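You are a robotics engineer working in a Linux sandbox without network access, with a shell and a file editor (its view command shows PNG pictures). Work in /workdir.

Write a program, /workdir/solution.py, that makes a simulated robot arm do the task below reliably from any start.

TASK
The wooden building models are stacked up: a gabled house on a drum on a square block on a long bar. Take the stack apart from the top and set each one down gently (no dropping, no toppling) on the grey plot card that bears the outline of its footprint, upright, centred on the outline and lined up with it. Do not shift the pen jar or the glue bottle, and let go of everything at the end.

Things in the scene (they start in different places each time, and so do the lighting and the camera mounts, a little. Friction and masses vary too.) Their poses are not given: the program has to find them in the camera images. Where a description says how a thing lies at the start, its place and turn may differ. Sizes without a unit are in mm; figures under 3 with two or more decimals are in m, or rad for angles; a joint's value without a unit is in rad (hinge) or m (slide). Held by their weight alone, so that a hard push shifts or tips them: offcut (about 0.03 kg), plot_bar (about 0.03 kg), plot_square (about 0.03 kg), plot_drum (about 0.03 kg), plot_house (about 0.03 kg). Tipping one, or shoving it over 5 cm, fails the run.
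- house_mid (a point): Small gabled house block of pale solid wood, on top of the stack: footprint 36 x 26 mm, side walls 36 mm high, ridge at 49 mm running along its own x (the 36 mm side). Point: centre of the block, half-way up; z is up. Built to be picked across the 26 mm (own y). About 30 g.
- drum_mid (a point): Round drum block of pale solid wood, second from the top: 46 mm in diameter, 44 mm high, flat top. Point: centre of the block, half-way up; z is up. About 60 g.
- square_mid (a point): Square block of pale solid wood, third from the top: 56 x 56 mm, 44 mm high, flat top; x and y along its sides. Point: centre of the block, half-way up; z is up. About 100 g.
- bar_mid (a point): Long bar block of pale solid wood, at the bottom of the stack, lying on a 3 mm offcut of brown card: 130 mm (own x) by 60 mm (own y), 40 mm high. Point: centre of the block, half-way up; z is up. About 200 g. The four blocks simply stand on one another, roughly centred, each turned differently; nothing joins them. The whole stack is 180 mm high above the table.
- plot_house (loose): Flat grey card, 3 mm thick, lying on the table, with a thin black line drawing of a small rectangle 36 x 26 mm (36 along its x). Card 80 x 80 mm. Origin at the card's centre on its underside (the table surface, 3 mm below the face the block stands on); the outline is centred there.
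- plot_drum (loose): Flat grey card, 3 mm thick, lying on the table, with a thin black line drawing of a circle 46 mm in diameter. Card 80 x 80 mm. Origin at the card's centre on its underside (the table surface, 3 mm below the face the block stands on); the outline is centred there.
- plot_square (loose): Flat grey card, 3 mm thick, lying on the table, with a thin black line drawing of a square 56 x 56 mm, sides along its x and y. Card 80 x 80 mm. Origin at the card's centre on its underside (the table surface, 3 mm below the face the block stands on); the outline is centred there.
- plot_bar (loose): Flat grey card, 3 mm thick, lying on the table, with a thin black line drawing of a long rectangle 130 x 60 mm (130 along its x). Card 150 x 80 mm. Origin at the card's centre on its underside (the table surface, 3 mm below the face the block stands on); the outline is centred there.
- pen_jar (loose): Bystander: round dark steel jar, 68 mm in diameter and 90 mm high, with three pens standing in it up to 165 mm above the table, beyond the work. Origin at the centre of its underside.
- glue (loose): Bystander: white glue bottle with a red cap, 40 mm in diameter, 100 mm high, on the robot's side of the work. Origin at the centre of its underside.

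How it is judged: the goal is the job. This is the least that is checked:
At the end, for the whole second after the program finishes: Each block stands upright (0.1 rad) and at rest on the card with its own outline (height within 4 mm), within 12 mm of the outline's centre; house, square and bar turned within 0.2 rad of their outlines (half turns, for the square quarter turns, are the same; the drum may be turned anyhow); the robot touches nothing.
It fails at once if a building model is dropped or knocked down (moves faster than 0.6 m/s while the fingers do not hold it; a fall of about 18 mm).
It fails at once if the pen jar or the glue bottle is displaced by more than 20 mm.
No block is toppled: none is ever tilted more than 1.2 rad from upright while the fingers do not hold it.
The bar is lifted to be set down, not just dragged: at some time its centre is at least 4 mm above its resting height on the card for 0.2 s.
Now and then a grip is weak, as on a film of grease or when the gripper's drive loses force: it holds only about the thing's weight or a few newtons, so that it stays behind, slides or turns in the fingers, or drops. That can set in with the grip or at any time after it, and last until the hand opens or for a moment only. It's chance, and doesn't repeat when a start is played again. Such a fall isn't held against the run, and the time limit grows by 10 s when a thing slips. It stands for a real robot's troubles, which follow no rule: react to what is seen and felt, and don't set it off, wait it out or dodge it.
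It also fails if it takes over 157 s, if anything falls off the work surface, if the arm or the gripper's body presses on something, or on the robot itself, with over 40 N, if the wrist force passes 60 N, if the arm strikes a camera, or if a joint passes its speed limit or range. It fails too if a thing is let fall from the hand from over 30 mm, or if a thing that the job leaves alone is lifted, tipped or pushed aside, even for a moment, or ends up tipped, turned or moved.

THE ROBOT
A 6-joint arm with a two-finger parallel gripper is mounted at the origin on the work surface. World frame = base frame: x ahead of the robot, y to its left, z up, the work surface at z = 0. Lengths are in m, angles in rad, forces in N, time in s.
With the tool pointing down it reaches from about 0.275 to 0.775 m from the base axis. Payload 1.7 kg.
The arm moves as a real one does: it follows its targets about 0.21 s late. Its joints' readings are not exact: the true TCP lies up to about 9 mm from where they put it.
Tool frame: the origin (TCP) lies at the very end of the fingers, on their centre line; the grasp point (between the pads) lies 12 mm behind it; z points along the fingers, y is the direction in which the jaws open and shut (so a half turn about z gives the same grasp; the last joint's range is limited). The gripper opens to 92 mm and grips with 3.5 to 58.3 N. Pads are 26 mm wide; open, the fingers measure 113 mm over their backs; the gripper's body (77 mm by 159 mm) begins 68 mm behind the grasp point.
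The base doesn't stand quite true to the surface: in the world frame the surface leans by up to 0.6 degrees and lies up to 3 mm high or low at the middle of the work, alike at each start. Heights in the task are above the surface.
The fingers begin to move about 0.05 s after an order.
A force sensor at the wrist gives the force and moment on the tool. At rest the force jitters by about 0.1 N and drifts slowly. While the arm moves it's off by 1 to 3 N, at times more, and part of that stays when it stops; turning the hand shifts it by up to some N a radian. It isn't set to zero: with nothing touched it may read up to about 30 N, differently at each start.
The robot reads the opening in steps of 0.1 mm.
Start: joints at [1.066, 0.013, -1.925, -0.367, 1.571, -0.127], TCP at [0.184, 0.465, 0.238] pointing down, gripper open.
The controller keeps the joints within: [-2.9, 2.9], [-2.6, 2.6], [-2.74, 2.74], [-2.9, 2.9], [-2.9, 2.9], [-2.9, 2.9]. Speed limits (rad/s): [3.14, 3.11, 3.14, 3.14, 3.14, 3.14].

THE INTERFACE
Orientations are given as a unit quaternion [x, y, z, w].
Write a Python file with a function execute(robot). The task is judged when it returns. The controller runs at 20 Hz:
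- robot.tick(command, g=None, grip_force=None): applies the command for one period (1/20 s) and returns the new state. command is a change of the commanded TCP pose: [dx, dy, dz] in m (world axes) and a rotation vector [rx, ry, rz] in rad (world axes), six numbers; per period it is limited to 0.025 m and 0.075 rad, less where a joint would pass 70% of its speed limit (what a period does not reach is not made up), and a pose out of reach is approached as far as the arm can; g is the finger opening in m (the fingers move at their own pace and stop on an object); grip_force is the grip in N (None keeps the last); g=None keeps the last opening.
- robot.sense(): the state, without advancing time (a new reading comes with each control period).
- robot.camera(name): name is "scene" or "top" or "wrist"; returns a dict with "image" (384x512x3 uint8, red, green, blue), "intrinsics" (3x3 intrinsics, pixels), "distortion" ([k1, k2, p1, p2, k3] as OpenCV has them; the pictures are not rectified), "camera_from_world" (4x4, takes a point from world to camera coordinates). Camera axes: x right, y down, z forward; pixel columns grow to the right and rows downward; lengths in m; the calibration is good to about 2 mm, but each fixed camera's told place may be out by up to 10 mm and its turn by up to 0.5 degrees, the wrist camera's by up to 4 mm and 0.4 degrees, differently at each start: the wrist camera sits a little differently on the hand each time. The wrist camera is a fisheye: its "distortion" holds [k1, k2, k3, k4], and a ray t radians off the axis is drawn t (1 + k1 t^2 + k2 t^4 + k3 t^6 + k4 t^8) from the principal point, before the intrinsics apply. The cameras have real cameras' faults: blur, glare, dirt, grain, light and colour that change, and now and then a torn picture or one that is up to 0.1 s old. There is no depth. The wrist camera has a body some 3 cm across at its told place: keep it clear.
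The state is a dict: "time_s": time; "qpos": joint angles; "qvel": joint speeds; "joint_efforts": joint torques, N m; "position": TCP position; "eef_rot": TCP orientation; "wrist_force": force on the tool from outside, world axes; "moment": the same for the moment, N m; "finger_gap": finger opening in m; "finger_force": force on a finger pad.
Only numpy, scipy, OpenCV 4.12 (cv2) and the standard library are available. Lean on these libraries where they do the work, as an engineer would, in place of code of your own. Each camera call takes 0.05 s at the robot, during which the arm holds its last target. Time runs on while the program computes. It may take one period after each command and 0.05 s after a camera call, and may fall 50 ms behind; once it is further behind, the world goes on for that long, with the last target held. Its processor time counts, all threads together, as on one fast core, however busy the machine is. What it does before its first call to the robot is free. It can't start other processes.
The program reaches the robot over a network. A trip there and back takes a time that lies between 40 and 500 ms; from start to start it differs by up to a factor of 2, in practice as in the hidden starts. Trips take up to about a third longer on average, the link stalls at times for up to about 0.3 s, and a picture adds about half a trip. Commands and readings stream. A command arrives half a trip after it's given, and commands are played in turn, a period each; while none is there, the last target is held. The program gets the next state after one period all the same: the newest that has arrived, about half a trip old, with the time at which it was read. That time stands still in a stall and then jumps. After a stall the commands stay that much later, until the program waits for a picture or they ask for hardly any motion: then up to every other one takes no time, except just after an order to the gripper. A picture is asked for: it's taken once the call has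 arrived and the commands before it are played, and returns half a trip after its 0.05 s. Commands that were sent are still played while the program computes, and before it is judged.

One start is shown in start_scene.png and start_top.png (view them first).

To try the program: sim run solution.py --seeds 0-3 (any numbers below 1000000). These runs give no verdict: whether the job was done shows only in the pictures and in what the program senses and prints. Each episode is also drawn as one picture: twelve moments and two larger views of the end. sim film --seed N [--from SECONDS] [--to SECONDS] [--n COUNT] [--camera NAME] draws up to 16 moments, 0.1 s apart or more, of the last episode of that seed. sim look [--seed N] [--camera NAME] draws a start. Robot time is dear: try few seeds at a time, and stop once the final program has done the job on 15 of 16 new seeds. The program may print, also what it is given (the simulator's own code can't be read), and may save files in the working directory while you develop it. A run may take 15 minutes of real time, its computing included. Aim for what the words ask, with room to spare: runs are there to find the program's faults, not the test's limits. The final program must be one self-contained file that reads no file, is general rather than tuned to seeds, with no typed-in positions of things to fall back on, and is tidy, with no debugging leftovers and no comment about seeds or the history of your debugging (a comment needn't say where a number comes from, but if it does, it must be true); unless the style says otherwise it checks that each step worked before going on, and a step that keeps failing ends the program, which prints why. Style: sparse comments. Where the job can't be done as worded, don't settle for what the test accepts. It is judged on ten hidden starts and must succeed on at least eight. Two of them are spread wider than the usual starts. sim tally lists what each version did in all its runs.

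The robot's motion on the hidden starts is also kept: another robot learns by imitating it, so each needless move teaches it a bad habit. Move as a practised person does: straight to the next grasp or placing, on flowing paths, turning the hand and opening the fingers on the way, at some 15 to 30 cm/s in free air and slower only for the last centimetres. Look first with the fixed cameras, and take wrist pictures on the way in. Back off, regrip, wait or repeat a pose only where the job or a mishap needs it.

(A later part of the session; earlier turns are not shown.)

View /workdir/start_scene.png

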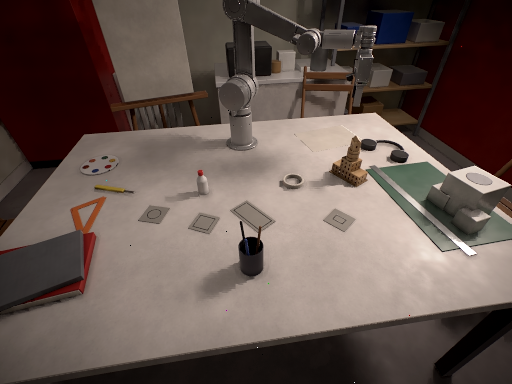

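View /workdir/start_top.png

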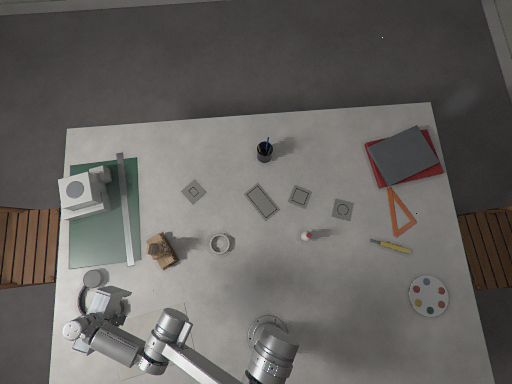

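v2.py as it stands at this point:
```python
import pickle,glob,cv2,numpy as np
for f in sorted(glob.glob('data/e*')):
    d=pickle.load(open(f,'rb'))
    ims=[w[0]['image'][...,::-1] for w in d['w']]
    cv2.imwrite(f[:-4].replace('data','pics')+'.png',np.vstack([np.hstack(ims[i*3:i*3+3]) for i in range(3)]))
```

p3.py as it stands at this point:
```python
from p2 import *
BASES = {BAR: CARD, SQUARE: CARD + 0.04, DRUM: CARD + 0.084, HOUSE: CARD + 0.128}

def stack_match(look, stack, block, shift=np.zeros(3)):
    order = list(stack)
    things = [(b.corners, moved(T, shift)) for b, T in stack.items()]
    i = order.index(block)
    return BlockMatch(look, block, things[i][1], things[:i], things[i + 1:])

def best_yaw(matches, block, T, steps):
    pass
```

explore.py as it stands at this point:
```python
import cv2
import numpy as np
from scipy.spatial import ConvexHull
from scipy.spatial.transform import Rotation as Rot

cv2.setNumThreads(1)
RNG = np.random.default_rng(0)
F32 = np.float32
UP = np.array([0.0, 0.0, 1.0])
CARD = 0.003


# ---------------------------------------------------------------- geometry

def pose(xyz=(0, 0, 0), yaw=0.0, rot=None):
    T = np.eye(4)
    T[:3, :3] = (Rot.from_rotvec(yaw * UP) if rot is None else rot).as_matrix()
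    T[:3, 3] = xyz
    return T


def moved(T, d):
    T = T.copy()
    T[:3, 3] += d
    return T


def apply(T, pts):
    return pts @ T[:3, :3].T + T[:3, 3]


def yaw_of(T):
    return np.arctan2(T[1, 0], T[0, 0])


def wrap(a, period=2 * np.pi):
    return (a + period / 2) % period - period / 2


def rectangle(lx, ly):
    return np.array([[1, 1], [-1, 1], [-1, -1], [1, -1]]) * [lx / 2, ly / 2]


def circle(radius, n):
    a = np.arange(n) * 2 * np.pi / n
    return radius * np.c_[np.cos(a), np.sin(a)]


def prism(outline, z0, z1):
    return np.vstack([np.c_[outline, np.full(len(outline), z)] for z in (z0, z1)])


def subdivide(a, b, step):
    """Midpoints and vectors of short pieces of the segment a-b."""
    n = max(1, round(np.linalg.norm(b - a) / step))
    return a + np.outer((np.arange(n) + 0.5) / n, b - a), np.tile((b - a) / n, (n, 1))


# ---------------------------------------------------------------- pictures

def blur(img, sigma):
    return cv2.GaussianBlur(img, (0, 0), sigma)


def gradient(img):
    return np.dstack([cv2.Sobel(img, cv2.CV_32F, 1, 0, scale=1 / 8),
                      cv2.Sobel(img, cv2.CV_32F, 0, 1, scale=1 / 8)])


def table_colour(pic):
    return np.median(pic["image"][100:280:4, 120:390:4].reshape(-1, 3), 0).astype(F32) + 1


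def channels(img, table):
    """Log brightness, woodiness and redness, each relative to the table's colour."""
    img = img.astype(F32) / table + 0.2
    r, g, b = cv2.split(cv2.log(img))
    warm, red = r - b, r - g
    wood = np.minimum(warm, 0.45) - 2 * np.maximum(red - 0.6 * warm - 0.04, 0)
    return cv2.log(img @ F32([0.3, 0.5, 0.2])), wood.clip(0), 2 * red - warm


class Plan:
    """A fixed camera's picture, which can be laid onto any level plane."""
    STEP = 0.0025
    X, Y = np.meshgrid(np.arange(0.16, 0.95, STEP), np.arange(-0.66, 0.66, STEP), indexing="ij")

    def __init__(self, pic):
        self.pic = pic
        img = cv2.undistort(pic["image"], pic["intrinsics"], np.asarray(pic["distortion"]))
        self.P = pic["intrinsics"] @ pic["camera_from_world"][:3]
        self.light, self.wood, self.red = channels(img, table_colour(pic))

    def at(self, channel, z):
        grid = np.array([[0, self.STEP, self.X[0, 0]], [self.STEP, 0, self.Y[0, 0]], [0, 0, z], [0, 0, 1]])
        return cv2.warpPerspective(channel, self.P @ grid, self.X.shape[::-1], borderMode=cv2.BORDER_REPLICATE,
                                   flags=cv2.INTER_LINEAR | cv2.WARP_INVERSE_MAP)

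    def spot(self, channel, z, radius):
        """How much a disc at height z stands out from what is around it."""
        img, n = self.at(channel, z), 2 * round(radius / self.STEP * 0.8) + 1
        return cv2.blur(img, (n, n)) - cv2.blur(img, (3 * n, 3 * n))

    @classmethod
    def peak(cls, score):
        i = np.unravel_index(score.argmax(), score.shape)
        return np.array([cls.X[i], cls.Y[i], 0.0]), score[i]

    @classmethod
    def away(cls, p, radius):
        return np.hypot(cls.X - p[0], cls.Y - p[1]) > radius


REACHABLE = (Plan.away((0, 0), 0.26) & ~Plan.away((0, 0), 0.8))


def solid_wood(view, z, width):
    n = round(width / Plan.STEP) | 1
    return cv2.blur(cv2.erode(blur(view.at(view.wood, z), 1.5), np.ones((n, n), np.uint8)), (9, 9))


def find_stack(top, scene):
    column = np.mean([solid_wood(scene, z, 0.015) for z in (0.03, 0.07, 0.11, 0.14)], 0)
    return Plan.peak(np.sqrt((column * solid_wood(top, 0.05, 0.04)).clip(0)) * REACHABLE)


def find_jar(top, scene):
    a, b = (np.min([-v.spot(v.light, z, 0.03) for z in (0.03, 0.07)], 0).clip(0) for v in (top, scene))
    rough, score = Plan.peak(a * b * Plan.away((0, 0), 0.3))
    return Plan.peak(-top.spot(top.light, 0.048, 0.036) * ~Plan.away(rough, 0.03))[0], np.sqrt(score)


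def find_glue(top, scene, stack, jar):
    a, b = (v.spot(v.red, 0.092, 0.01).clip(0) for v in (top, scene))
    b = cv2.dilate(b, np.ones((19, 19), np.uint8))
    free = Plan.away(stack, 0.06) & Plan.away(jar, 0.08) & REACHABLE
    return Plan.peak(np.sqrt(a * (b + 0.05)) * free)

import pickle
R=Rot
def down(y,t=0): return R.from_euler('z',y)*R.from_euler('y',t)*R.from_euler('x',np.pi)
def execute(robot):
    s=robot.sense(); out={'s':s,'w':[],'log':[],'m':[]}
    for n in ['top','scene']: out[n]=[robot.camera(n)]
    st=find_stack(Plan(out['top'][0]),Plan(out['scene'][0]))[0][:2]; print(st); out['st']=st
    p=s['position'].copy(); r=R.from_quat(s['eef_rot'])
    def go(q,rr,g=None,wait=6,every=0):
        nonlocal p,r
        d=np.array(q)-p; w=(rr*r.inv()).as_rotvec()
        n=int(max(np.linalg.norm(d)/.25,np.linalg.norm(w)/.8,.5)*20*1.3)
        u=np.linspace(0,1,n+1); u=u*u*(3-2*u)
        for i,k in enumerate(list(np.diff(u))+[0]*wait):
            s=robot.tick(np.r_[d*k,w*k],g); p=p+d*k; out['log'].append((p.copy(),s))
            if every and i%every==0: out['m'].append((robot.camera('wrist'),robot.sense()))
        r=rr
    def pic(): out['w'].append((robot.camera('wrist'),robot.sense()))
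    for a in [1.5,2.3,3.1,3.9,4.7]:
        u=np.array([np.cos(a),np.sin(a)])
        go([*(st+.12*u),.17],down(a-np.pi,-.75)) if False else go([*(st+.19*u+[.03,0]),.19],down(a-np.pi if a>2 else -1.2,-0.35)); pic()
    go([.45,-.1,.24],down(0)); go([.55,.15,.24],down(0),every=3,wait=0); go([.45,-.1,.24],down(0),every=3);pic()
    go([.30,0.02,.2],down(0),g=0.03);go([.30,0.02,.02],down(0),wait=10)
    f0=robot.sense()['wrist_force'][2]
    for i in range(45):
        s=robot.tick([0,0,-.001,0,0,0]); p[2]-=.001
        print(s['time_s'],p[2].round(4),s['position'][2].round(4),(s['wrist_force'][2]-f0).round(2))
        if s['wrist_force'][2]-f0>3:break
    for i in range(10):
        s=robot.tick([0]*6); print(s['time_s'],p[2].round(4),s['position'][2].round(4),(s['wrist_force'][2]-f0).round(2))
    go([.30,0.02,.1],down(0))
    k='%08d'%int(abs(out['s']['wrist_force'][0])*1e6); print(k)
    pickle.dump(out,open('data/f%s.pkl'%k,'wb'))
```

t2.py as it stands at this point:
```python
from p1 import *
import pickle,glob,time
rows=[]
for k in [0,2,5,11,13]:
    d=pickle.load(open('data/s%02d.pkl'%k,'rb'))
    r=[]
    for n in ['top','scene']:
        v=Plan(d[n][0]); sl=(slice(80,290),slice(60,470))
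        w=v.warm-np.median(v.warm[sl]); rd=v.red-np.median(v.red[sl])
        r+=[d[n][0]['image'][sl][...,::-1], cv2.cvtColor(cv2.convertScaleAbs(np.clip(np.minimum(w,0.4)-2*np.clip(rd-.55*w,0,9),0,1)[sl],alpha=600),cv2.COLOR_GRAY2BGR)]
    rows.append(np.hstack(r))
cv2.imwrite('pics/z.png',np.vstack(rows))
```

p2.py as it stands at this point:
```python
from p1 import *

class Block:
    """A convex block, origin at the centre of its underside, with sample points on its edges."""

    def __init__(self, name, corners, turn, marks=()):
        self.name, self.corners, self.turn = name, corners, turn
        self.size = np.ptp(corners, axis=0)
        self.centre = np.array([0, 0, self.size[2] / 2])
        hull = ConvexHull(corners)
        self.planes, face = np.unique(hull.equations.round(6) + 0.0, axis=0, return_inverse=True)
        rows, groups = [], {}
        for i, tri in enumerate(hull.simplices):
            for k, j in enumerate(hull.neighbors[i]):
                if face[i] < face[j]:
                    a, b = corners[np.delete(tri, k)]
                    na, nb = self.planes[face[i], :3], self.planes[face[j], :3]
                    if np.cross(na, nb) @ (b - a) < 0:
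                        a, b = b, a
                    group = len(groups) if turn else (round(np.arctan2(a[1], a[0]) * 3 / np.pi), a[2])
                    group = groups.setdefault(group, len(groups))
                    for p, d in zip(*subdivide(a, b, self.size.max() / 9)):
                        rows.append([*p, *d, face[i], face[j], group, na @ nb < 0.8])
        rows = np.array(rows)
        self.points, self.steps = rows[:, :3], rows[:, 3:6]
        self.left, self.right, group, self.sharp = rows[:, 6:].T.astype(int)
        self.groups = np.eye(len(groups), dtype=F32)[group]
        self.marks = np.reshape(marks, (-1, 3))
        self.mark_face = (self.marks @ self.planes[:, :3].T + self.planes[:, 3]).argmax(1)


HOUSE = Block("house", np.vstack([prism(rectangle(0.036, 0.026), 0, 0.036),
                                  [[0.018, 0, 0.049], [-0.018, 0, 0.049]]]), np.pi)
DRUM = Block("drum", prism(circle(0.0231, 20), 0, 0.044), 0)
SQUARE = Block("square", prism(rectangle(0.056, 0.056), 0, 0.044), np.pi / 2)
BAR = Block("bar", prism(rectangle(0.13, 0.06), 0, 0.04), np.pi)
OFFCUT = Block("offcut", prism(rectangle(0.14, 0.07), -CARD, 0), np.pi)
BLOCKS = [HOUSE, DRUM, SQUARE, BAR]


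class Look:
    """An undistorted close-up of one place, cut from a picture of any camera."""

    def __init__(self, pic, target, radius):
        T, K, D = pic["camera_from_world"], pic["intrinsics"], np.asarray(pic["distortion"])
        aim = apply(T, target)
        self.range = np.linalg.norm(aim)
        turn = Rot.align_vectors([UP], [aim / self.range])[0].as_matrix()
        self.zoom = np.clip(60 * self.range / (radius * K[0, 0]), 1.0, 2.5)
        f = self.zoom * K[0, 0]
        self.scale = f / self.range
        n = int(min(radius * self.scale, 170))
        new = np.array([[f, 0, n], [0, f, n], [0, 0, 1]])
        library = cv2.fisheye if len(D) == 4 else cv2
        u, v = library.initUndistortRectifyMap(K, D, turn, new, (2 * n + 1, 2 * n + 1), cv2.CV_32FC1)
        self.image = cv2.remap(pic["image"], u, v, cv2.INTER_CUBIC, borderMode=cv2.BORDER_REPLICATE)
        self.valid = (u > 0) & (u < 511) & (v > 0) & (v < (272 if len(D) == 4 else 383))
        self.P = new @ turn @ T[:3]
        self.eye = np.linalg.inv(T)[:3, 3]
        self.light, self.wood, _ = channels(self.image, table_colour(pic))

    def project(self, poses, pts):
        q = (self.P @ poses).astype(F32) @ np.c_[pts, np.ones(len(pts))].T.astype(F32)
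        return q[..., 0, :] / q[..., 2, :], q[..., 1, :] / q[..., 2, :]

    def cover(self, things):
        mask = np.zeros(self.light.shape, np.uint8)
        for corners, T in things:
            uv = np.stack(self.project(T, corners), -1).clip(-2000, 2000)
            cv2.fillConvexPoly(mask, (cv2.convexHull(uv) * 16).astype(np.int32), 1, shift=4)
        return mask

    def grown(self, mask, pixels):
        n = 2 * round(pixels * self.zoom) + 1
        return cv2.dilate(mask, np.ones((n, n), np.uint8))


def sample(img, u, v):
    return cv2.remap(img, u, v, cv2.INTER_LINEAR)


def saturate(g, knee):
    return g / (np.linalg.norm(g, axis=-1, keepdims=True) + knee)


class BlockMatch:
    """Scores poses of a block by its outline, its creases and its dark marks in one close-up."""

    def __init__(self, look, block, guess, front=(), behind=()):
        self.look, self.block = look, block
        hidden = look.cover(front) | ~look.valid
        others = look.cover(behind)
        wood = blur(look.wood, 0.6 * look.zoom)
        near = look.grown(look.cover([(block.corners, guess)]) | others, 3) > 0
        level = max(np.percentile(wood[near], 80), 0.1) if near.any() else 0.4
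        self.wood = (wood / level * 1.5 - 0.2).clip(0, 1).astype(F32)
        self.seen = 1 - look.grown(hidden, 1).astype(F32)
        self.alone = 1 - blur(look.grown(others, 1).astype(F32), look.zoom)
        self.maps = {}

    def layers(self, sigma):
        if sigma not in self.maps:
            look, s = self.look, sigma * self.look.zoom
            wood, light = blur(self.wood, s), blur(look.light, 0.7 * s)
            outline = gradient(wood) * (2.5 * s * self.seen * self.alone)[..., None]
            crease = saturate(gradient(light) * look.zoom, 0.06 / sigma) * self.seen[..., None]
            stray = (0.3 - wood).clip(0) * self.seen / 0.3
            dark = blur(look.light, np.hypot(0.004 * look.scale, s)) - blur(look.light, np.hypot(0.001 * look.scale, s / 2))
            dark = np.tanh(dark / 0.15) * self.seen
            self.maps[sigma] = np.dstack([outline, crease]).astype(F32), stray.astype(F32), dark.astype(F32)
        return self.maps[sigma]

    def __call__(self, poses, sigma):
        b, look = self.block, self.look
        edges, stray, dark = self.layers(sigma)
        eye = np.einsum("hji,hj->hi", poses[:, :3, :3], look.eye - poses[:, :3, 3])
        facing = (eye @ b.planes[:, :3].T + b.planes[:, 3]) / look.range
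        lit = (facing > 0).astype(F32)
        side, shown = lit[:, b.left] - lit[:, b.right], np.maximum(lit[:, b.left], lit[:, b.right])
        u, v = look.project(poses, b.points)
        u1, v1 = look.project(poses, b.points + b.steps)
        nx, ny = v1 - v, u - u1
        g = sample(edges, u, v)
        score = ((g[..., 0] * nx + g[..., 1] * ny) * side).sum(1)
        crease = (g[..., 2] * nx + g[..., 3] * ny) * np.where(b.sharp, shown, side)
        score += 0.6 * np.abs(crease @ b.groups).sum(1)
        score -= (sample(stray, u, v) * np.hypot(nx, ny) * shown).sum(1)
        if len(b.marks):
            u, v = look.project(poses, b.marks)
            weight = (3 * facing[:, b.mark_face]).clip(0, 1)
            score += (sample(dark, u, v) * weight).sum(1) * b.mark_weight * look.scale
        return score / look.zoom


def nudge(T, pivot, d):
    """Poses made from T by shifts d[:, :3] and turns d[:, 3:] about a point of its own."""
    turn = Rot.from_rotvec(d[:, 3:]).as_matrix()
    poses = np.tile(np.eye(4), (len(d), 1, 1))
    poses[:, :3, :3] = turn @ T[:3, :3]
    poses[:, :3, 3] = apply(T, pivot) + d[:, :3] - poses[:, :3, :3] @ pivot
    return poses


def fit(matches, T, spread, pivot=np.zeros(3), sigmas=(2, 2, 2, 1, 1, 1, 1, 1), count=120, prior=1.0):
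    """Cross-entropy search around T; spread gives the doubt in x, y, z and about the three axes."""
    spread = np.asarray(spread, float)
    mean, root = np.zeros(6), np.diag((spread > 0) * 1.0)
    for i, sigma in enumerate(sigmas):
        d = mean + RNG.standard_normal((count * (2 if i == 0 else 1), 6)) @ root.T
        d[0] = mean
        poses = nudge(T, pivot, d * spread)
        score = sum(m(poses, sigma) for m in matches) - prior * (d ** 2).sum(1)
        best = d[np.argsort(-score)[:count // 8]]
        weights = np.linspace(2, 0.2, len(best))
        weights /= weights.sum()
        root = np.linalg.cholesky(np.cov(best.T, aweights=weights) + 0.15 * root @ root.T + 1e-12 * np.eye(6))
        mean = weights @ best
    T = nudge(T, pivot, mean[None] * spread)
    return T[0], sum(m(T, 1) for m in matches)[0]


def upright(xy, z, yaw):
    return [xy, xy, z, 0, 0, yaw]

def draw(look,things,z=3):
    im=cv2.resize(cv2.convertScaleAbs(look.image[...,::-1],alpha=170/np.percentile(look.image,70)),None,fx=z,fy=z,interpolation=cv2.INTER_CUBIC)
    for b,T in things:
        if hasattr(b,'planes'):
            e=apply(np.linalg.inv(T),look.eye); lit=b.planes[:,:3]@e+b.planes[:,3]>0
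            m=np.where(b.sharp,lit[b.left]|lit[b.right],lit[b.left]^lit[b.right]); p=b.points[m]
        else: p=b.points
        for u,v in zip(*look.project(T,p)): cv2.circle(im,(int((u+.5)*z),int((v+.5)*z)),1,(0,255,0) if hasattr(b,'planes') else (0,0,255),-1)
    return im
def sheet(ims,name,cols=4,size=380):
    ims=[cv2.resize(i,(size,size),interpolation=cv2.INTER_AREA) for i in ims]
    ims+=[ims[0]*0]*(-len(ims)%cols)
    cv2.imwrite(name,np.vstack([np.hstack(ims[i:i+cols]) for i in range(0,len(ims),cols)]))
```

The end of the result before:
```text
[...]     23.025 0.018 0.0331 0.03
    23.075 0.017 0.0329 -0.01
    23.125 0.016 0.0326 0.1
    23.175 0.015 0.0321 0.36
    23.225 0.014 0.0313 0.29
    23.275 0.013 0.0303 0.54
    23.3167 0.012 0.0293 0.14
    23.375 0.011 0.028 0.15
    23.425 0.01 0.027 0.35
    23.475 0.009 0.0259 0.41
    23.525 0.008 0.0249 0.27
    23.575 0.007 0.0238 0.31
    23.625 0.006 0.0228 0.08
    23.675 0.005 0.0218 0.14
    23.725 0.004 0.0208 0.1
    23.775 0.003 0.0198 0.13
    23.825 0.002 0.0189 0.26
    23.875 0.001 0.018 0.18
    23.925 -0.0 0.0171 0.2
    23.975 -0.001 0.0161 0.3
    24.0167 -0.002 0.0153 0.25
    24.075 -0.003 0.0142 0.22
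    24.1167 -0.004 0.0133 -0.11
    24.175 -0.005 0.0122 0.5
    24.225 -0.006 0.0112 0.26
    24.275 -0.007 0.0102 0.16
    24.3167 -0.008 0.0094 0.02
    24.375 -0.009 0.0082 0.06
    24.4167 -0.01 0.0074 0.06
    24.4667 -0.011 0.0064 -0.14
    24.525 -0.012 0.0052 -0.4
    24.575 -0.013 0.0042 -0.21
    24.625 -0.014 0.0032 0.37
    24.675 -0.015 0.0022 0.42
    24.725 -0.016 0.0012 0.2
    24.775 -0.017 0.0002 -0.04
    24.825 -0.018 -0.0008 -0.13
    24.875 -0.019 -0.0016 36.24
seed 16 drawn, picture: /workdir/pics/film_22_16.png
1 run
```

```bash
cd /workdir; python3 - <<'E'
s=open('explore.py').read()
a=s.index("    go([.30,0.02,.2]"); b=s.index("    k='%08d'")
open('explore.py','w').write(s[:a]+s[b:])
E
sim run explore.py --seeds 7; cat > v2.py <<'E'
import pickle,glob,cv2,numpy as np
np.set_printoptions(precision=4,suppress=True)
for f in sorted(glob.glob('data/f*')):
    d=pickle.load(open(f,'rb'))
    ims=[w[0]['image'][...,::-1] for w in d['w']]
    cv2.imwrite('pics/z.png',np.vstack([np.hstack(ims[i*3:i*3+3]) for i in range(2)]))
    for p,s in d['log'][::20]: print(s['time_s'],p-s['position'],s['qpos'])
E
python3 v2.py
```

View /workdir/pics/z.png

```text
seed 7: ran (21.09 s)
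  peaks (forces smoothed over 0.04 s; joint_speed as a share of its limit): {'wrist_N': 0.83, 'joint_speed': 0.46}
  printed:
    [0.55  0.035]
    01472401
seed 7 drawn, picture: /workdir/pics/film_23_7.png
1 run
0.2667 [ 0.0002 -0.0001 -0.    ] [ 1.0662  0.0133 -1.926  -0.3672  1.5708 -0.1268]
1.2667 [ 0.0268 -0.0163 -0.0038] [ 0.9789 -0.0023 -1.9751 -0.4242  1.5255  0.0508]
2.2667 [ 0.06   -0.0344 -0.0083] [ 0.7666  0.0474 -2.0046 -0.5388  1.4094  0.5022]
3.2667 [ 0.0471 -0.028  -0.0085] [ 0.5195  0.2834 -1.8    -0.5608  1.2756  1.1395]
4.2667 [ 0.005  -0.0032 -0.0023] [ 0.3904  0.4901 -1.5275 -0.4477  1.2218  1.56  ]
5.425 [-0.0198 -0.0033  0.001 ] [ 0.385   0.1268 -2.105  -0.7577  1.2334  1.2675]
6.5417 [-0.0177 -0.04    0.    ] [ 0.2679 -0.0637 -2.425  -1.0387  1.3264  0.7601]
7.675 [ 0.0031 -0.0098 -0.0006] [-0.0551 -0.2887 -2.6825 -1.1746  1.577  -0.0176]
8.675 [ 0.0081 -0.0216 -0.0011] [-0.4709 -0.164  -2.4341 -0.863   1.8796 -1.079 ]
9.8083 [ 0.0342 -0.0139 -0.001 ] [-0.5201  0.0169 -2.1678 -0.6484  1.9191 -1.4717]
10.9333 [ 0.0004  0.0004 -0.0006] [-0.4857  0.4211 -1.5221 -0.2082  1.8831 -2.0667]
11.925 [-0.0295  0.0126  0.0119] [-0.4788  0.3343 -1.6482 -0.2994  1.8605 -1.8271]
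12.9417 [-0.0282  0.0118  0.0104] [-0.4145  0.029  -1.9738 -0.4479  1.6919 -0.9029]
14.125 [ 0.0048  0.0127 -0.0004] [-0.3535 -0.1162 -2.0419 -0.3564  1.5713 -0.354 ]
16.025 [ 0.0086  0.0237 -0.0008] [ 0.0913  0.1569 -1.7621 -0.3504  1.5705  0.0901]
17.8667 [-0.018  -0.0439 -0.001 ] [-0.0411  0.0378 -1.8926 -0.3616  1.5704 -0.0412]
```

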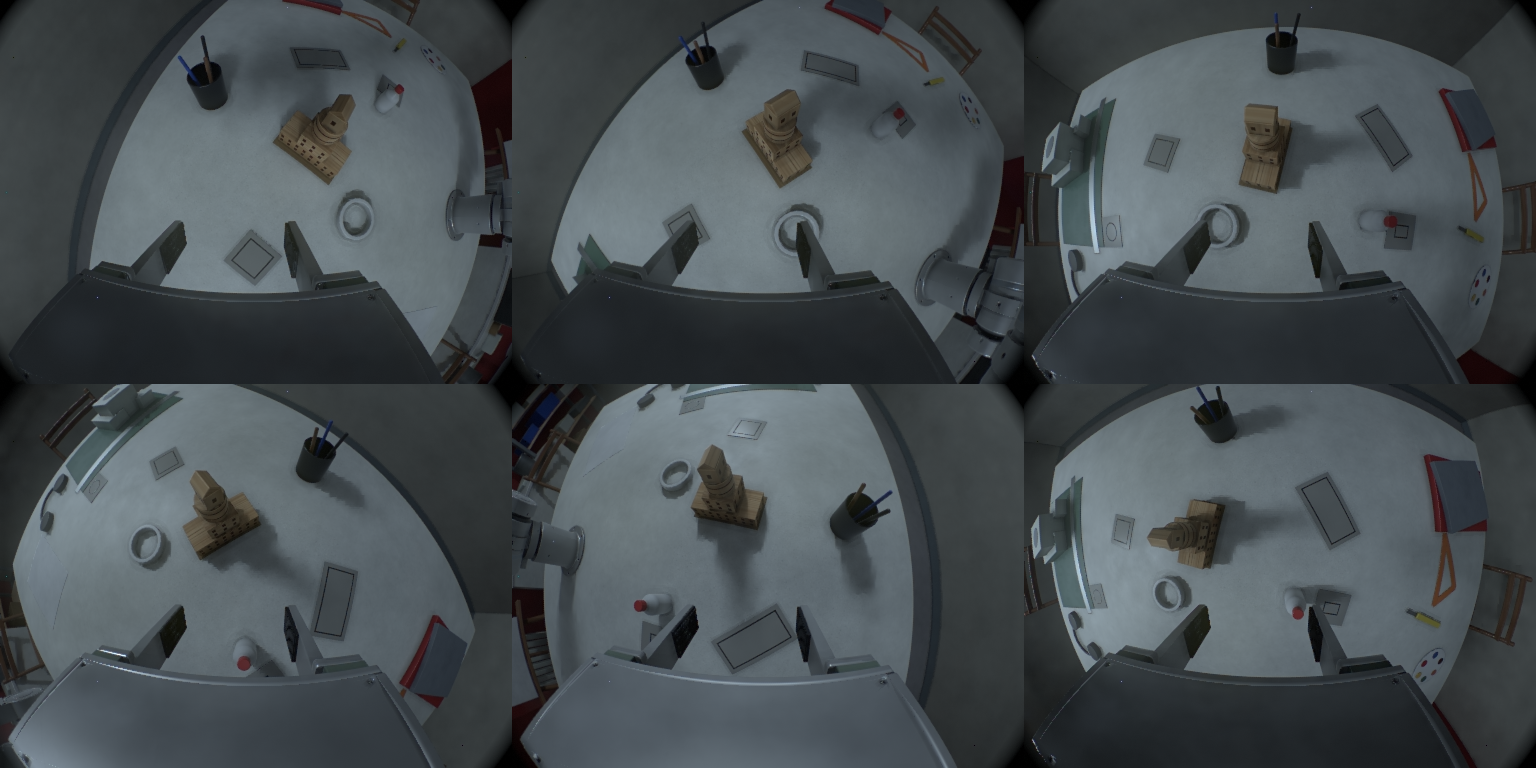

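```bash
cd /workdir; cat > t4.py <<'E'
from p3 import *
import pickle,glob,time
np.set_printoptions(precision=4,suppress=True,linewidth=200)
d=pickle.load(open('data/f01472401.pkl','rb'))
ims=[];tex=[]
c=np.r_[d['st'],0]
st0={HOUSE:pose(c+[0,0,.131],1.4),DRUM:pose(c+[0,0,.087]),SQUARE:pose(c+[0,0,.043],-.25),BAR:pose(c+[0,0,.003],-.25),OFFCUT:pose(c+[0,0,.003],-.25)}
def unwrap(L,T,b):
    out=[]
    e=apply(np.linalg.inv(T),L.eye); zs=np.arange(.052,-.004,-.0004)
    if b is DRUM:
        a=np.arctan2(e[1],e[0])+np.linspace(-1,1,100);P=np.array([[.023*np.cos(x),.023*np.sin(x),z] for z in zs for x in a])
        u,v=L.project(T,P);return [cv2.remap(L.image,u.reshape(len(zs),-1),v.reshape(len(zs),-1),2)]
    for ax in (0,1):
        sg=np.sign(e[ax]); w=b.size[1-ax]/2+.004; xs=np.arange(-w,w,.0004)
        P=np.zeros((len(zs),len(xs),3));P[...,ax]=sg*b.size[ax]/2;P[...,1-ax]=xs;P[...,2]=zs[:,None]
        u,v=L.project(T,P.reshape(-1,3));out.append(cv2.remap(L.image,u.reshape(len(zs),-1),v.reshape(len(zs),-1),2))
    return out
for i in range(6):
    L=Look(d['w'][i][0],c+[0,0,.09],.12); st=dict(st0)
    for it in range(4):
      for b in [OFFCUT,BAR,HOUSE,DRUM,SQUARE]:
        if b is BAR: st[BAR]=st[OFFCUT]
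        st[b],s=fit([stack_match(L,st,b)],st[b],upright(.008/(1+it),0.001,.25/(1+it)*(b.turn>0)),b.centre)
    print([np.r_[T[:3,3],yaw_of(T)] for T in st.values()])
    ims.append(draw(L,st.items()))
    tex.append(np.hstack(sum([unwrap(L,st[b],b) for b in BLOCKS],[])))
sheet(ims,'pics/z.png',3,500)
cv2.imwrite('pics/z2.png',cv2.resize(cv2.convertScaleAbs(np.vstack(tex)[...,::-1],alpha=2.2),None,fx=1.4,fy=1.4))
E
python3 t4.py
cat > kin.py <<'E'
import numpy as np,pickle,glob
from scipy.spatial.transform import Rotation as R
from scipy.optimize import least_squares
np.set_printoptions(precision=4,suppress=True,linewidth=200)
S=[s for f in glob.glob('data/[ef]*') for p,s in pickle.load(open(f,'rb'))['log'][::5]]
q=np.array([s['qpos'] for s in S]);P=np.array([s['position'] for s in S]);Rm=R.from_quat([s['eef_rot'] for s in S]).as_matrix()
Rz=R.from_euler('z',q[:,0]).as_matrix()
a=[q[:,1],q[:,1]-q[:,2],q[:,1]-q[:,2]+q[:,3]]
cols=[Rz@np.array([0,1,0.]),Rz@np.array([1.,0,0]),Rz@np.array([0,0,1.]),Rm[:,:,2]]
for x in a:
    Ry=Rz@R.from_euler('y',x).as_matrix(); cols+=[Ry[:,:,2],Ry[:,:,0]]
A=np.stack(cols,-1).reshape(-1,len(cols)); x=np.linalg.lstsq(A,P.ravel(),rcond=None)[0]; print(x,np.abs(A@x-P.ravel()).max())
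for i in [0,-1,-30,-50]: print(q[i],(Ry[i].T@Rm[i]).ravel())
E
python3 kin.py
```

View /workdir/pics/z.png

View /workdir/pics/z2.png

```text
[array([0.5266, 0.0434, 0.129 , 1.3301]), array([0.5289, 0.0518, 0.0882, 0.    ]), array([0.5365, 0.0543, 0.042 , 0.1133]), array([ 0.5261,  0.0523,  0.0025, -0.2493]), array([ 0.5225,  0.0489,  0.0036, -0.3108])]
[array([0.5219, 0.0455, 0.1311, 1.414 ]), array([0.5243, 0.0437, 0.0867, 0.    ]), array([ 0.5351,  0.0407,  0.0431, -0.2837]), array([ 0.5172,  0.0479,  0.0031, -0.2558]), array([ 0.5229,  0.0475,  0.003 , -0.279 ])]
[array([0.5211, 0.0413, 0.129 , 1.3741]), array([0.5349, 0.0463, 0.0874, 0.    ]), array([ 0.5245,  0.0405,  0.0424, -0.3791]), array([ 0.5175,  0.0448,  0.0031, -0.2608]), array([ 0.5208,  0.0435,  0.0035, -0.2744])]
[array([0.5226, 0.0384, 0.1307, 1.3801]), array([0.5213, 0.0389, 0.0871, 0.    ]), array([ 0.521 ,  0.0291,  0.0437, -0.1826]), array([ 0.5212,  0.04  ,  0.0011, -0.2843]), array([ 0.5254,  0.0425,  0.0017, -0.247 ])]
[array([0.5253, 0.0377, 0.1295, 1.4576]), array([0.5444, 0.0102, 0.0877, 0.    ]), array([ 0.5431,  0.0155,  0.0412, -0.2705]), array([ 0.5252,  0.0398,  0.0037, -0.2964]), array([ 0.5237,  0.0412,  0.0036, -0.2699])]
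[array([0.5238, 0.0391, 0.1305, 1.5083]), array([0.5234, 0.0354, 0.0876, 0.    ]), array([ 0.5254,  0.0235,  0.0423, -0.2703]), array([ 0.5203,  0.0415,  0.0027, -0.282 ]), array([ 0.5189,  0.0428,  0.0036, -0.2794])]
[ 0.0632 -0.      0.2596  0.224   0.3156  0.      0.3135 -0.      0.1993 -0.    ] 1.3877787807814457e-15
[ 1.0662  0.0133 -1.9256 -0.3672  1.5708 -0.1268] [-0.      0.      1.      0.1265 -0.992   0.      0.992   0.1265 -0.    ]
[-0.3526 -0.1165 -2.0416 -0.3556  1.571  -0.3525] [-0.0001  0.0002  1.      0.3452 -0.9385  0.0002  0.9385  0.3452 -0.    ]
[-0.5198 -0.1163 -2.3511 -0.7696  1.9064 -1.2608] [-0.3137  0.1005  0.9442  0.8992 -0.288   0.3294  0.305   0.9523  0.    ]
[ 0.4354  0.4083 -1.6419 -0.5023  1.238   1.4048] [-0.3222 -0.054   0.9451 -0.9321 -0.1561 -0.3267  0.1652 -0.9863 -0.    ]
```

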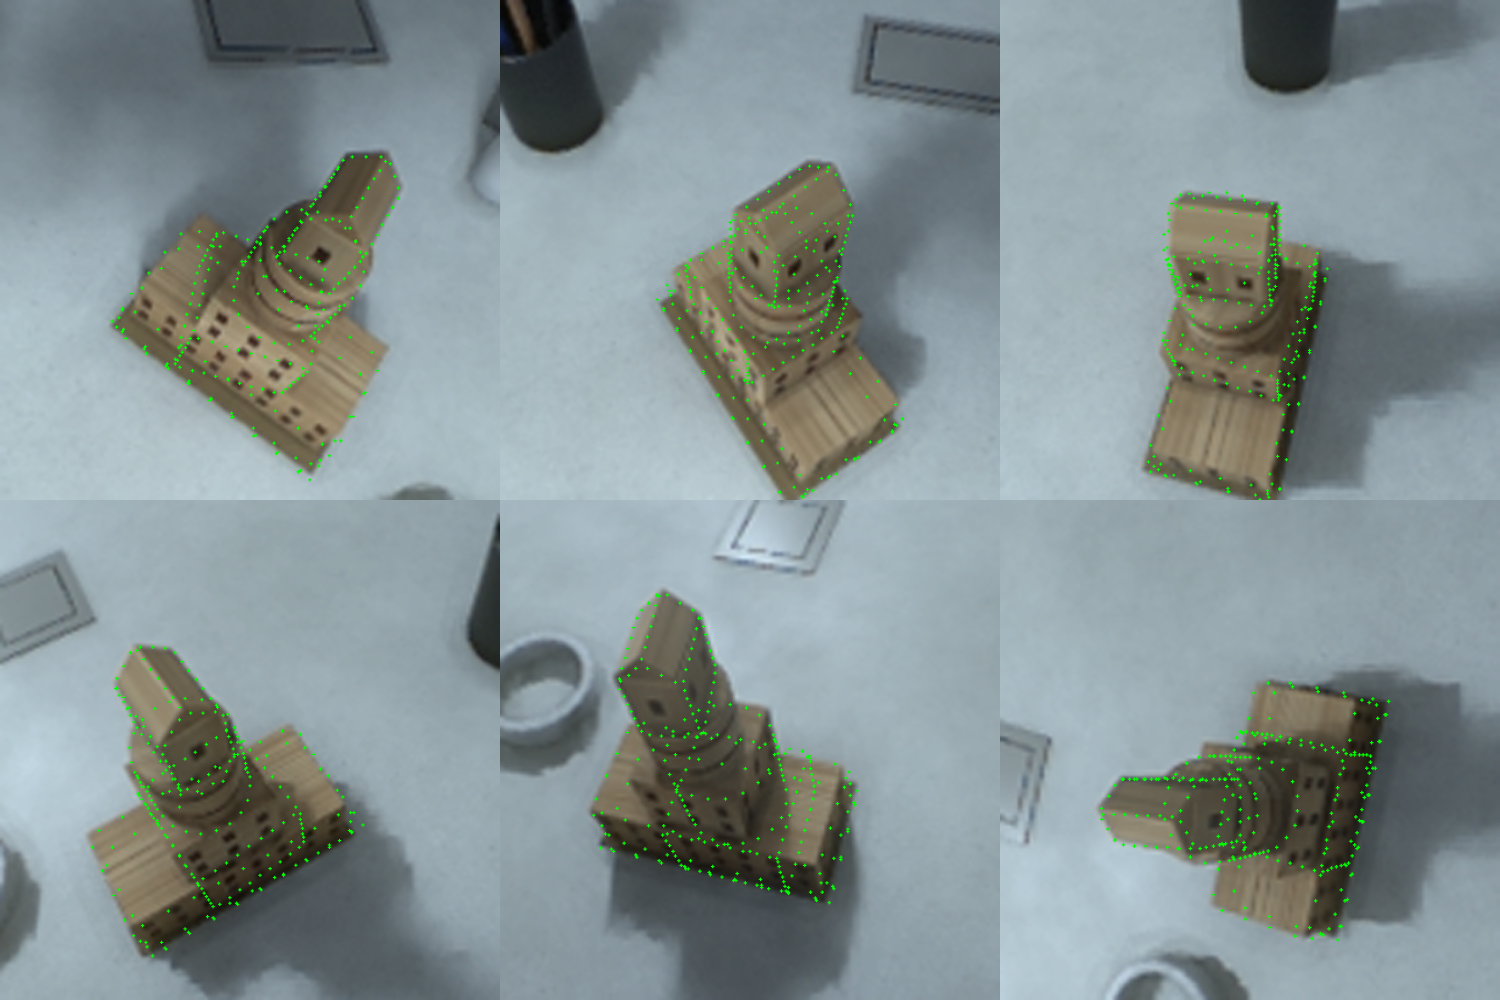

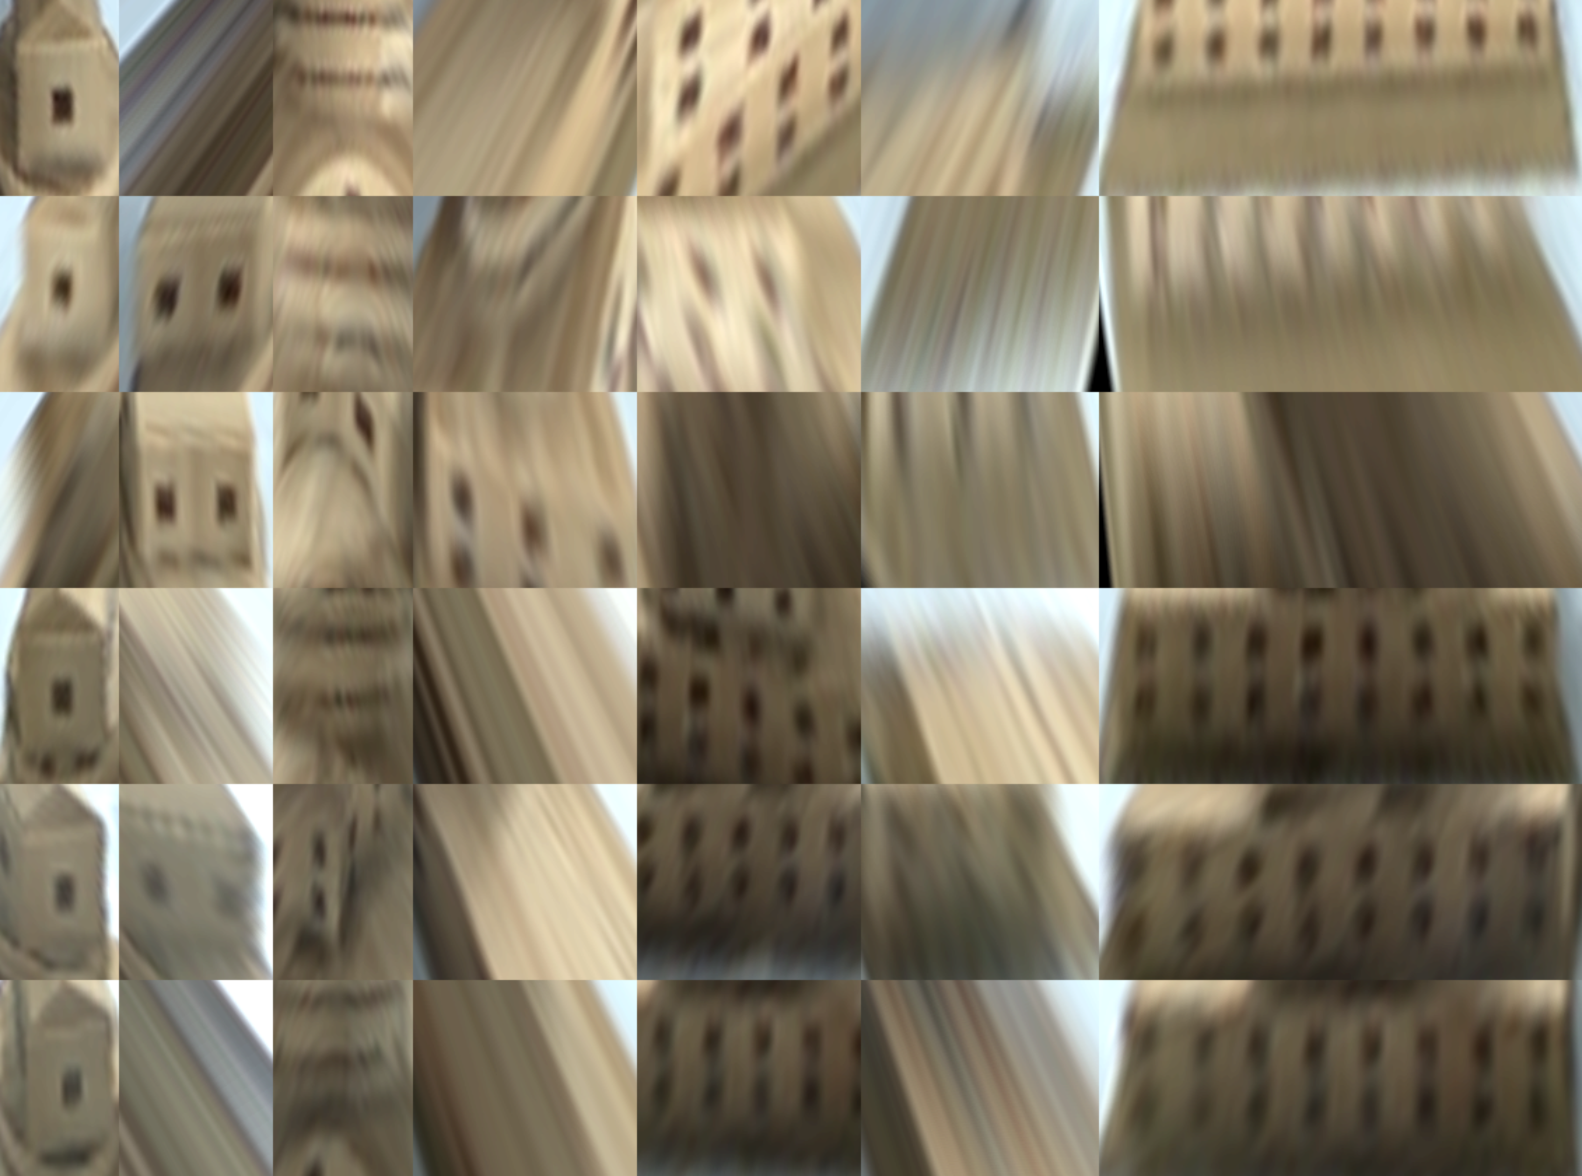

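```bash
cd /workdir; python3 - <<'E'
s=open('p2.py').read()
a=s.index('HOUSE = Block'); b=s.index('BLOCKS =')
s=s[:a]+'''def windows(lx, ly, nx, ny, rows):
    along, across = ((np.arange(n) + 0.5) / n - 0.5 for n in (nx, ny))
    spots = [(a * lx, s * ly / 2) for a in along for s in (-1, 1)] + [(s * lx / 2, a * ly) for a in across for s in (-1, 1)]
    return [(x, y, z) for x, y in spots for z in rows]


HOUSE = Block("house", np.vstack([prism(rectangle(0.036, 0.026), 0, 0.036),
                                  [[0.018, 0, 0.049], [-0.018, 0, 0.049]]]), np.pi,
              windows(0.036, 0.026, 2, 1, [0.02]))
DRUM = Block("drum", prism(circle(0.0231, 20), 0, 0.044), 0, prism(circle(0.023, 20), 0.0147, 0.0293), 0.003)
SQUARE = Block("square", prism(rectangle(0.056, 0.056), 0, 0.044), np.pi / 2,
               windows(0.056, 0.056, 3, 3, [0.0147, 0.0293]))
BAR = Block("bar", prism(rectangle(0.13, 0.06), 0, 0.04), np.pi, windows(0.13, 0.06, 8, 3, [0.0133, 0.0267]))
OFFCUT = Block("offcut", prism(rectangle(0.14, 0.07), -CARD, 0), np.pi)
'''+s[b:]
s=s.replace("marks=()):","marks=(), mark_weight=0.012):").replace("        self.marks = np","        self.mark_weight = mark_weight\n        self.marks = np")
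open('p2.py','w').write(s)
E
cat > p3.py <<'E'
from p2 import *
from scipy.optimize import linear_sum_assignment
BASES = {HOUSE: CARD + 0.128, DRUM: CARD + 0.084, SQUARE: CARD + 0.04, BAR: CARD, OFFCUT: CARD}


class Card:
    """A plot card, origin at the centre of its upper face."""

    def __init__(self, block):
        self.outline = rectangle(*block.size[:2]) if block.turn else circle(0.023, 24)
        self.border = rectangle(0.15 if block is BAR else 0.08, 0.08)
        self.turn = block.turn or np.pi / 2
        self.radius = np.linalg.norm(self.border[0])
        self.line = np.vstack([p for p, _ in self.pieces(self.outline, 0.004)])
        self.line_step = cv2.arcLength(self.outline.astype(F32), True) / len(self.line)
        sides = self.pieces(self.border, 0.008)
        self.points, self.steps = (np.vstack(x) for x in zip(*sides))
        self.groups = np.eye(4, dtype=F32)[np.repeat(range(4), [len(p) for p, _ in sides])]

    @staticmethod
    def pieces(polygon, step):
        corners = np.c_[polygon, np.zeros(len(polygon))]
        return [subdivide(a, b, step) for a, b in zip(corners, np.roll(corners, -1, 0))]

    def template(self, yaw, step):
        n, fine = int(self.radius / step) + 3, 6
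        img = np.zeros(((2 * n + 1) * fine,) * 2, F32)
        turn = pose(yaw=yaw)[:2, :2]
        border, outline = (((p @ turn.T)[:, ::-1] / step * fine + (n + 0.5) * fine).astype(np.int32)
                           for p in (self.border, self.outline))
        cv2.fillConvexPoly(img, border, -0.2)
        cv2.polylines(img, [outline], True, -1.2, 2)
        return detail(cv2.resize(img, (2 * n + 1,) * 2, interpolation=cv2.INTER_AREA))


CARDS = {b: Card(b) for b in BLOCKS}


def detail(img):
    return blur(img, 0.7) - blur(img, 2.0)


class CardMatch:
    """Scores poses of a card by its drawn line and its border in one close-up."""

    def __init__(self, look, card, front=()):
        self.look, self.card = look, card
        self.seen = 1 - look.grown(look.cover(front) | ~look.valid, 2).astype(F32)
        self.maps = {}

    def __call__(self, poses, sigma):
        c, look = self.card, self.look
        if sigma not in self.maps:
            s = sigma * look.zoom
            light = blur(look.light, 0.7 * s)
            line = np.tanh((blur(look.light, 1.6 * s) - light) * sigma / 0.1) * self.seen
            self.maps[sigma] = line, saturate(gradient(light) * look.zoom, 0.04 / sigma) * self.seen[..., None]
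        line, border = self.maps[sigma]
        score = sample(line, *look.project(poses, c.line)).sum(1) * c.line_step * look.scale
        u, v = look.project(poses, c.points)
        u1, v1 = look.project(poses, c.points + c.steps)
        g = sample(border, u, v)
        flux = (g[..., 0] * (v - v1) + g[..., 1] * (u1 - u)) @ c.groups
        return (score + np.maximum(flux, -0.4 * flux).sum(1) * 0.7) / look.zoom


def find_cards(top, scene, stack):
    """Template search of both pictures, then one card to each of the likeliest places."""
    shrink = 1.5
    size = tuple(int(n / shrink) for n in Plan.X.shape[::-1])
    views = [np.tanh(detail(cv2.resize(v.at(v.light, CARD), size, interpolation=cv2.INTER_AREA)) / 0.05)
             for v in (top, scene)]
    X, Y = (cv2.resize(g, size) for g in (Plan.X, Plan.Y))
    free = (np.hypot(X - stack[0], Y - stack[1]) > 0.07) & (np.abs(np.hypot(X, Y) - 0.53) < 0.28)
    scores, yaws = [], []
    for card in CARDS.values():
        angles = np.arange(0, card.turn - 0.01, np.pi / (24 if card.radius > 0.07 else 14))
        maps = []
        for yaw in angles:
            t = card.template(yaw, Plan.STEP * shrink)
            a, b = (cv2.filter2D(v, -1, t / np.linalg.norm(t)) for v in views)
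            maps.append(a + 0.6 * cv2.dilate(b, np.ones((11, 11), np.uint8)))
        scores.append(np.max(maps, 0) * free)
        yaws.append(angles[np.argmax(maps, 0)])
    left, places = np.max(scores, 0), []
    for _ in range(7):
        i = np.unravel_index(left.argmax(), left.shape)
        near = np.hypot(X - X[i], Y - Y[i])
        left[near < 0.075] = 0
        places.append([np.unravel_index((s * (near < 0.02)).argmax(), s.shape) for s in scores])
    table = np.array([[s[i] for s, i in zip(scores, p)] for p in places]).T
    found = {}
    for k, j in zip(*linear_sum_assignment(-table)):
        i = places[j][k]
        T = pose([X[i], Y[i], CARD], yaws[k][i])
        card = CARDS[BLOCKS[k]]
        match = CardMatch(Look(top.pic, T[:3, 3], card.radius + 0.025), card)
        found[BLOCKS[k]] = fit([match], T, upright(0.003, 0, 0.08), sigmas=(1,) * 5, count=64)
    return found, table
E
cat > t5.py <<'E'
from p3 import *
import pickle,glob,time
np.set_printoptions(precision=1,suppress=True,linewidth=200)
ims=[]
for f in sorted(glob.glob('data/s*')):
    d=pickle.load(open(f,'rb'))
    top,sc=Plan(d['top'][0]),Plan(d['scene'][0])
    s=find_stack(top,sc)[0];t=time.time()
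    c,tab=find_cards(top,sc,s); print(f,round(time.time()-t,2),np.array([v[1] for v in c.values()]),*[tab[:,j] for j in range(6)])
    for b,(T,_) in c.items(): ims.append(draw(Look(top.pic,T[:3,3],.1),[(CARDS[b],T)]))
sheet(ims,'pics/z.png',12,130)
E
python3 t5.py
```

View /workdir/pics/z.png

```text
data/s00.pkl 0.59 [ 15.   57.   60.3 106.4] [ 7.1  4.2  9.7 23.7] [ 8.9 15.6  7.   4.5] [ 6.2  4.2  5.1 11.6] [ 5.   5.5 11.4  7.2] [ 4.7  4.2  6.6 10.6] [4.  4.5 5.6 9.7]
data/s01.pkl 0.59 [50.4 56.3 61.3 95.8] [ 6.6  4.5 10.5 24.9] [18.6  8.3  6.4  6.8] [11.7 18.   8.4  5.9] [ 8.6  7.  16.5  8.4] [ 5.6  3.9  6.8 12. ] [ 5.8  6.9  8.3 10.7]
data/s02.pkl 0.56 [ 59.1  56.4  70.1 120.7] [ 7.7  4.7 11.2 24.6] [ 8.1  6.9 19.8  8.9] [19.7  9.   7.1  6.4] [10.7 16.8  8.3  5.5] [ 6.   4.6  5.8 11.7] [ 4.1  3.8  5.5 11. ]
data/s03.pkl 0.6 [ 49.4  50.1  45.1 114.9] [ 7.3  3.3  9.9 25.5] [ 8.9 16.   7.2  4.8] [15.5  7.3  6.1  5.2] [ 6.1  5.9 11.6  7.7] [ 7.1  4.7  7.1 10.2] [5.2 3.6 5.1 9.9]
data/s04.pkl 0.58 [ 50.   57.   60.2 103.1] [ 7.3  4.2 10.3 23.7] [ 7.5  7.  18.1  8.5] [10.7 17.6  8.7  5.7] [15.   7.7  6.5  5.8] [ 3.7  3.2  5.2 11. ] [ 5.1  3.9  5.7 11. ]
data/s05.pkl 0.56 [ 56.3  56.4  69.  115.6] [ 6.7  4.1 10.8 23.6] [ 8.5  6.6 19.1  9.3] [18.8  8.5  7.6  7. ] [11.7 16.9  8.2  6.2] [6.2 7.1 8.6 9.8] [5.  4.2 4.8 9.6]
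data/s06.pkl 0.56 [ 56.7  59.2  72.8 113.4] [ 7.2  4.8 10.2 24.1] [ 8.8  7.5 20.   9.5] [18.9  8.8  7.8  7.3] [11.9 18.   8.7  6.4] [ 6.6  4.1  6.3 11.8] [ 5.   4.8  5.1 10.7]
data/s07.pkl 0.57 [ 56.6  48.8  70.3 114.7] [ 7.9  4.5 11.8 26.5] [18.3 10.1  8.4  7.1] [ 7.6  6.9 17.2  9.5] [ 5.9  3.9  5.5 12.6] [ 8.2  6.7  5.9 12.5] [ 4.1  3.3  5.7 11.3]
data/s08.pkl 0.54 [ 50.   55.8  67.3 110.4] [ 7.4  4.7 11.  22.5] [17.8  8.4  7.8  7.1] [ 7.5  6.4 17.2  9.1] [ 9.6 16.6  8.   6.2] [ 4.3  3.6  6.9 12.2] [ 6.5  3.2  5.9 10.7]
data/s09.pkl 0.54 [ 44.3  52.9  64.1 108.4] [ 5.8  4.3 10.2 24.2] [ 6.   6.6 19.4  9.4] [ 8.9 16.5  7.1  4.7] [12.3  6.6  7.2  4.3] [ 6.4  4.4  7.3 12.2] [ 5.3  3.8  8.3 12.1]
data/s10.pkl 0.54 [ 51.6  42.1  70.7 106.4] [ 6.6  4.1  9.5 24.1] [ 7.   6.5 18.6  9.4] [16.5  7.1  6.5  6.1] [ 7.3 12.4  7.9  6.1] [ 4.2  3.6  5.5 11.9] [ 7.2  5.1  8.3 11.6]
data/s11.pkl 0.54 [ 40.   22.6  51.6 105.2] [ 6.5  3.7 10.2 22.9] [ 7.2  6.2 15.6  7.9] [14.6  6.9  6.8  7. ] [ 6.6 10.8  4.7  3.7] [ 4.1  3.7  5.5 10.4] [6.  2.9 4.9 9.9]
data/s12.pkl 0.55 [ 49.8  52.6  64.5 107. ] [ 5.7  3.4  9.7 22.5] [ 6.1  5.6 17.4  7.8] [16.2  6.9  6.4  4.8] [10.  16.   6.5  4.6] [ 6.7  3.8  6.5 11.2] [ 4.3  3.3  5.4 10.6]
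data/s13.pkl 0.54 [ 51.5  56.5  66.3 113.9] [ 6.2  4.   9.3 25.4] [ 9.1  7.4 19.8  9.4] [ 9.7 17.9  7.9  5.3] [17.5  9.5  7.9  6.8] [ 6.   4.2  7.  12.3] [ 4.7  3.6  5.8 11.2]
data/s14.pkl 0.59 [ 53.1  52.7  73.7 109.8] [ 6.8  4.1  9.4 23.3] [ 7.1  6.6 19.3 10.4] [18.8  8.6  8.   6.7] [10.8 17.2  7.6  4.9] [ 6.5  4.1  6.8 12.1] [ 4.7  3.8  6.  11.4]
data/s15.pkl 0.58 [49.6 55.1 72.7 86.4] [ 9.3  7.4 20.5 10. ] [ 4.7  3.7  8.2 20.5] [ 9.5 17.1  8.5  5.8] [16.6  8.1  7.4  9.3] [ 4.1  3.6  5.8 11.5] [ 6.8  6.2  8.5 10.7]
data/s16.pkl 0.56 [ 47.5  55.3  60.9 104.1] [ 6.3  3.9  9.  21.2] [ 6.1  6.3 15.8  8.3] [ 9.1 15.5  6.8  5.2] [12.8  6.5  5.8  4.8] [ 6.4  4.2  7.  11.4] [ 7.9  8.1 10.3  5.3]
data/s17.pkl 0.56 [ 57.1  49.5  68.9 108.1] [ 7.3  5.   9.4 20.9] [19.8  9.5  7.5  7. ] [ 7.3  6.4 19.3  9.7] [ 9.3 14.6  7.6  5.7] [ 6.9  4.8  6.5 13.2] [ 4.   3.4  5.1 11.1]
```

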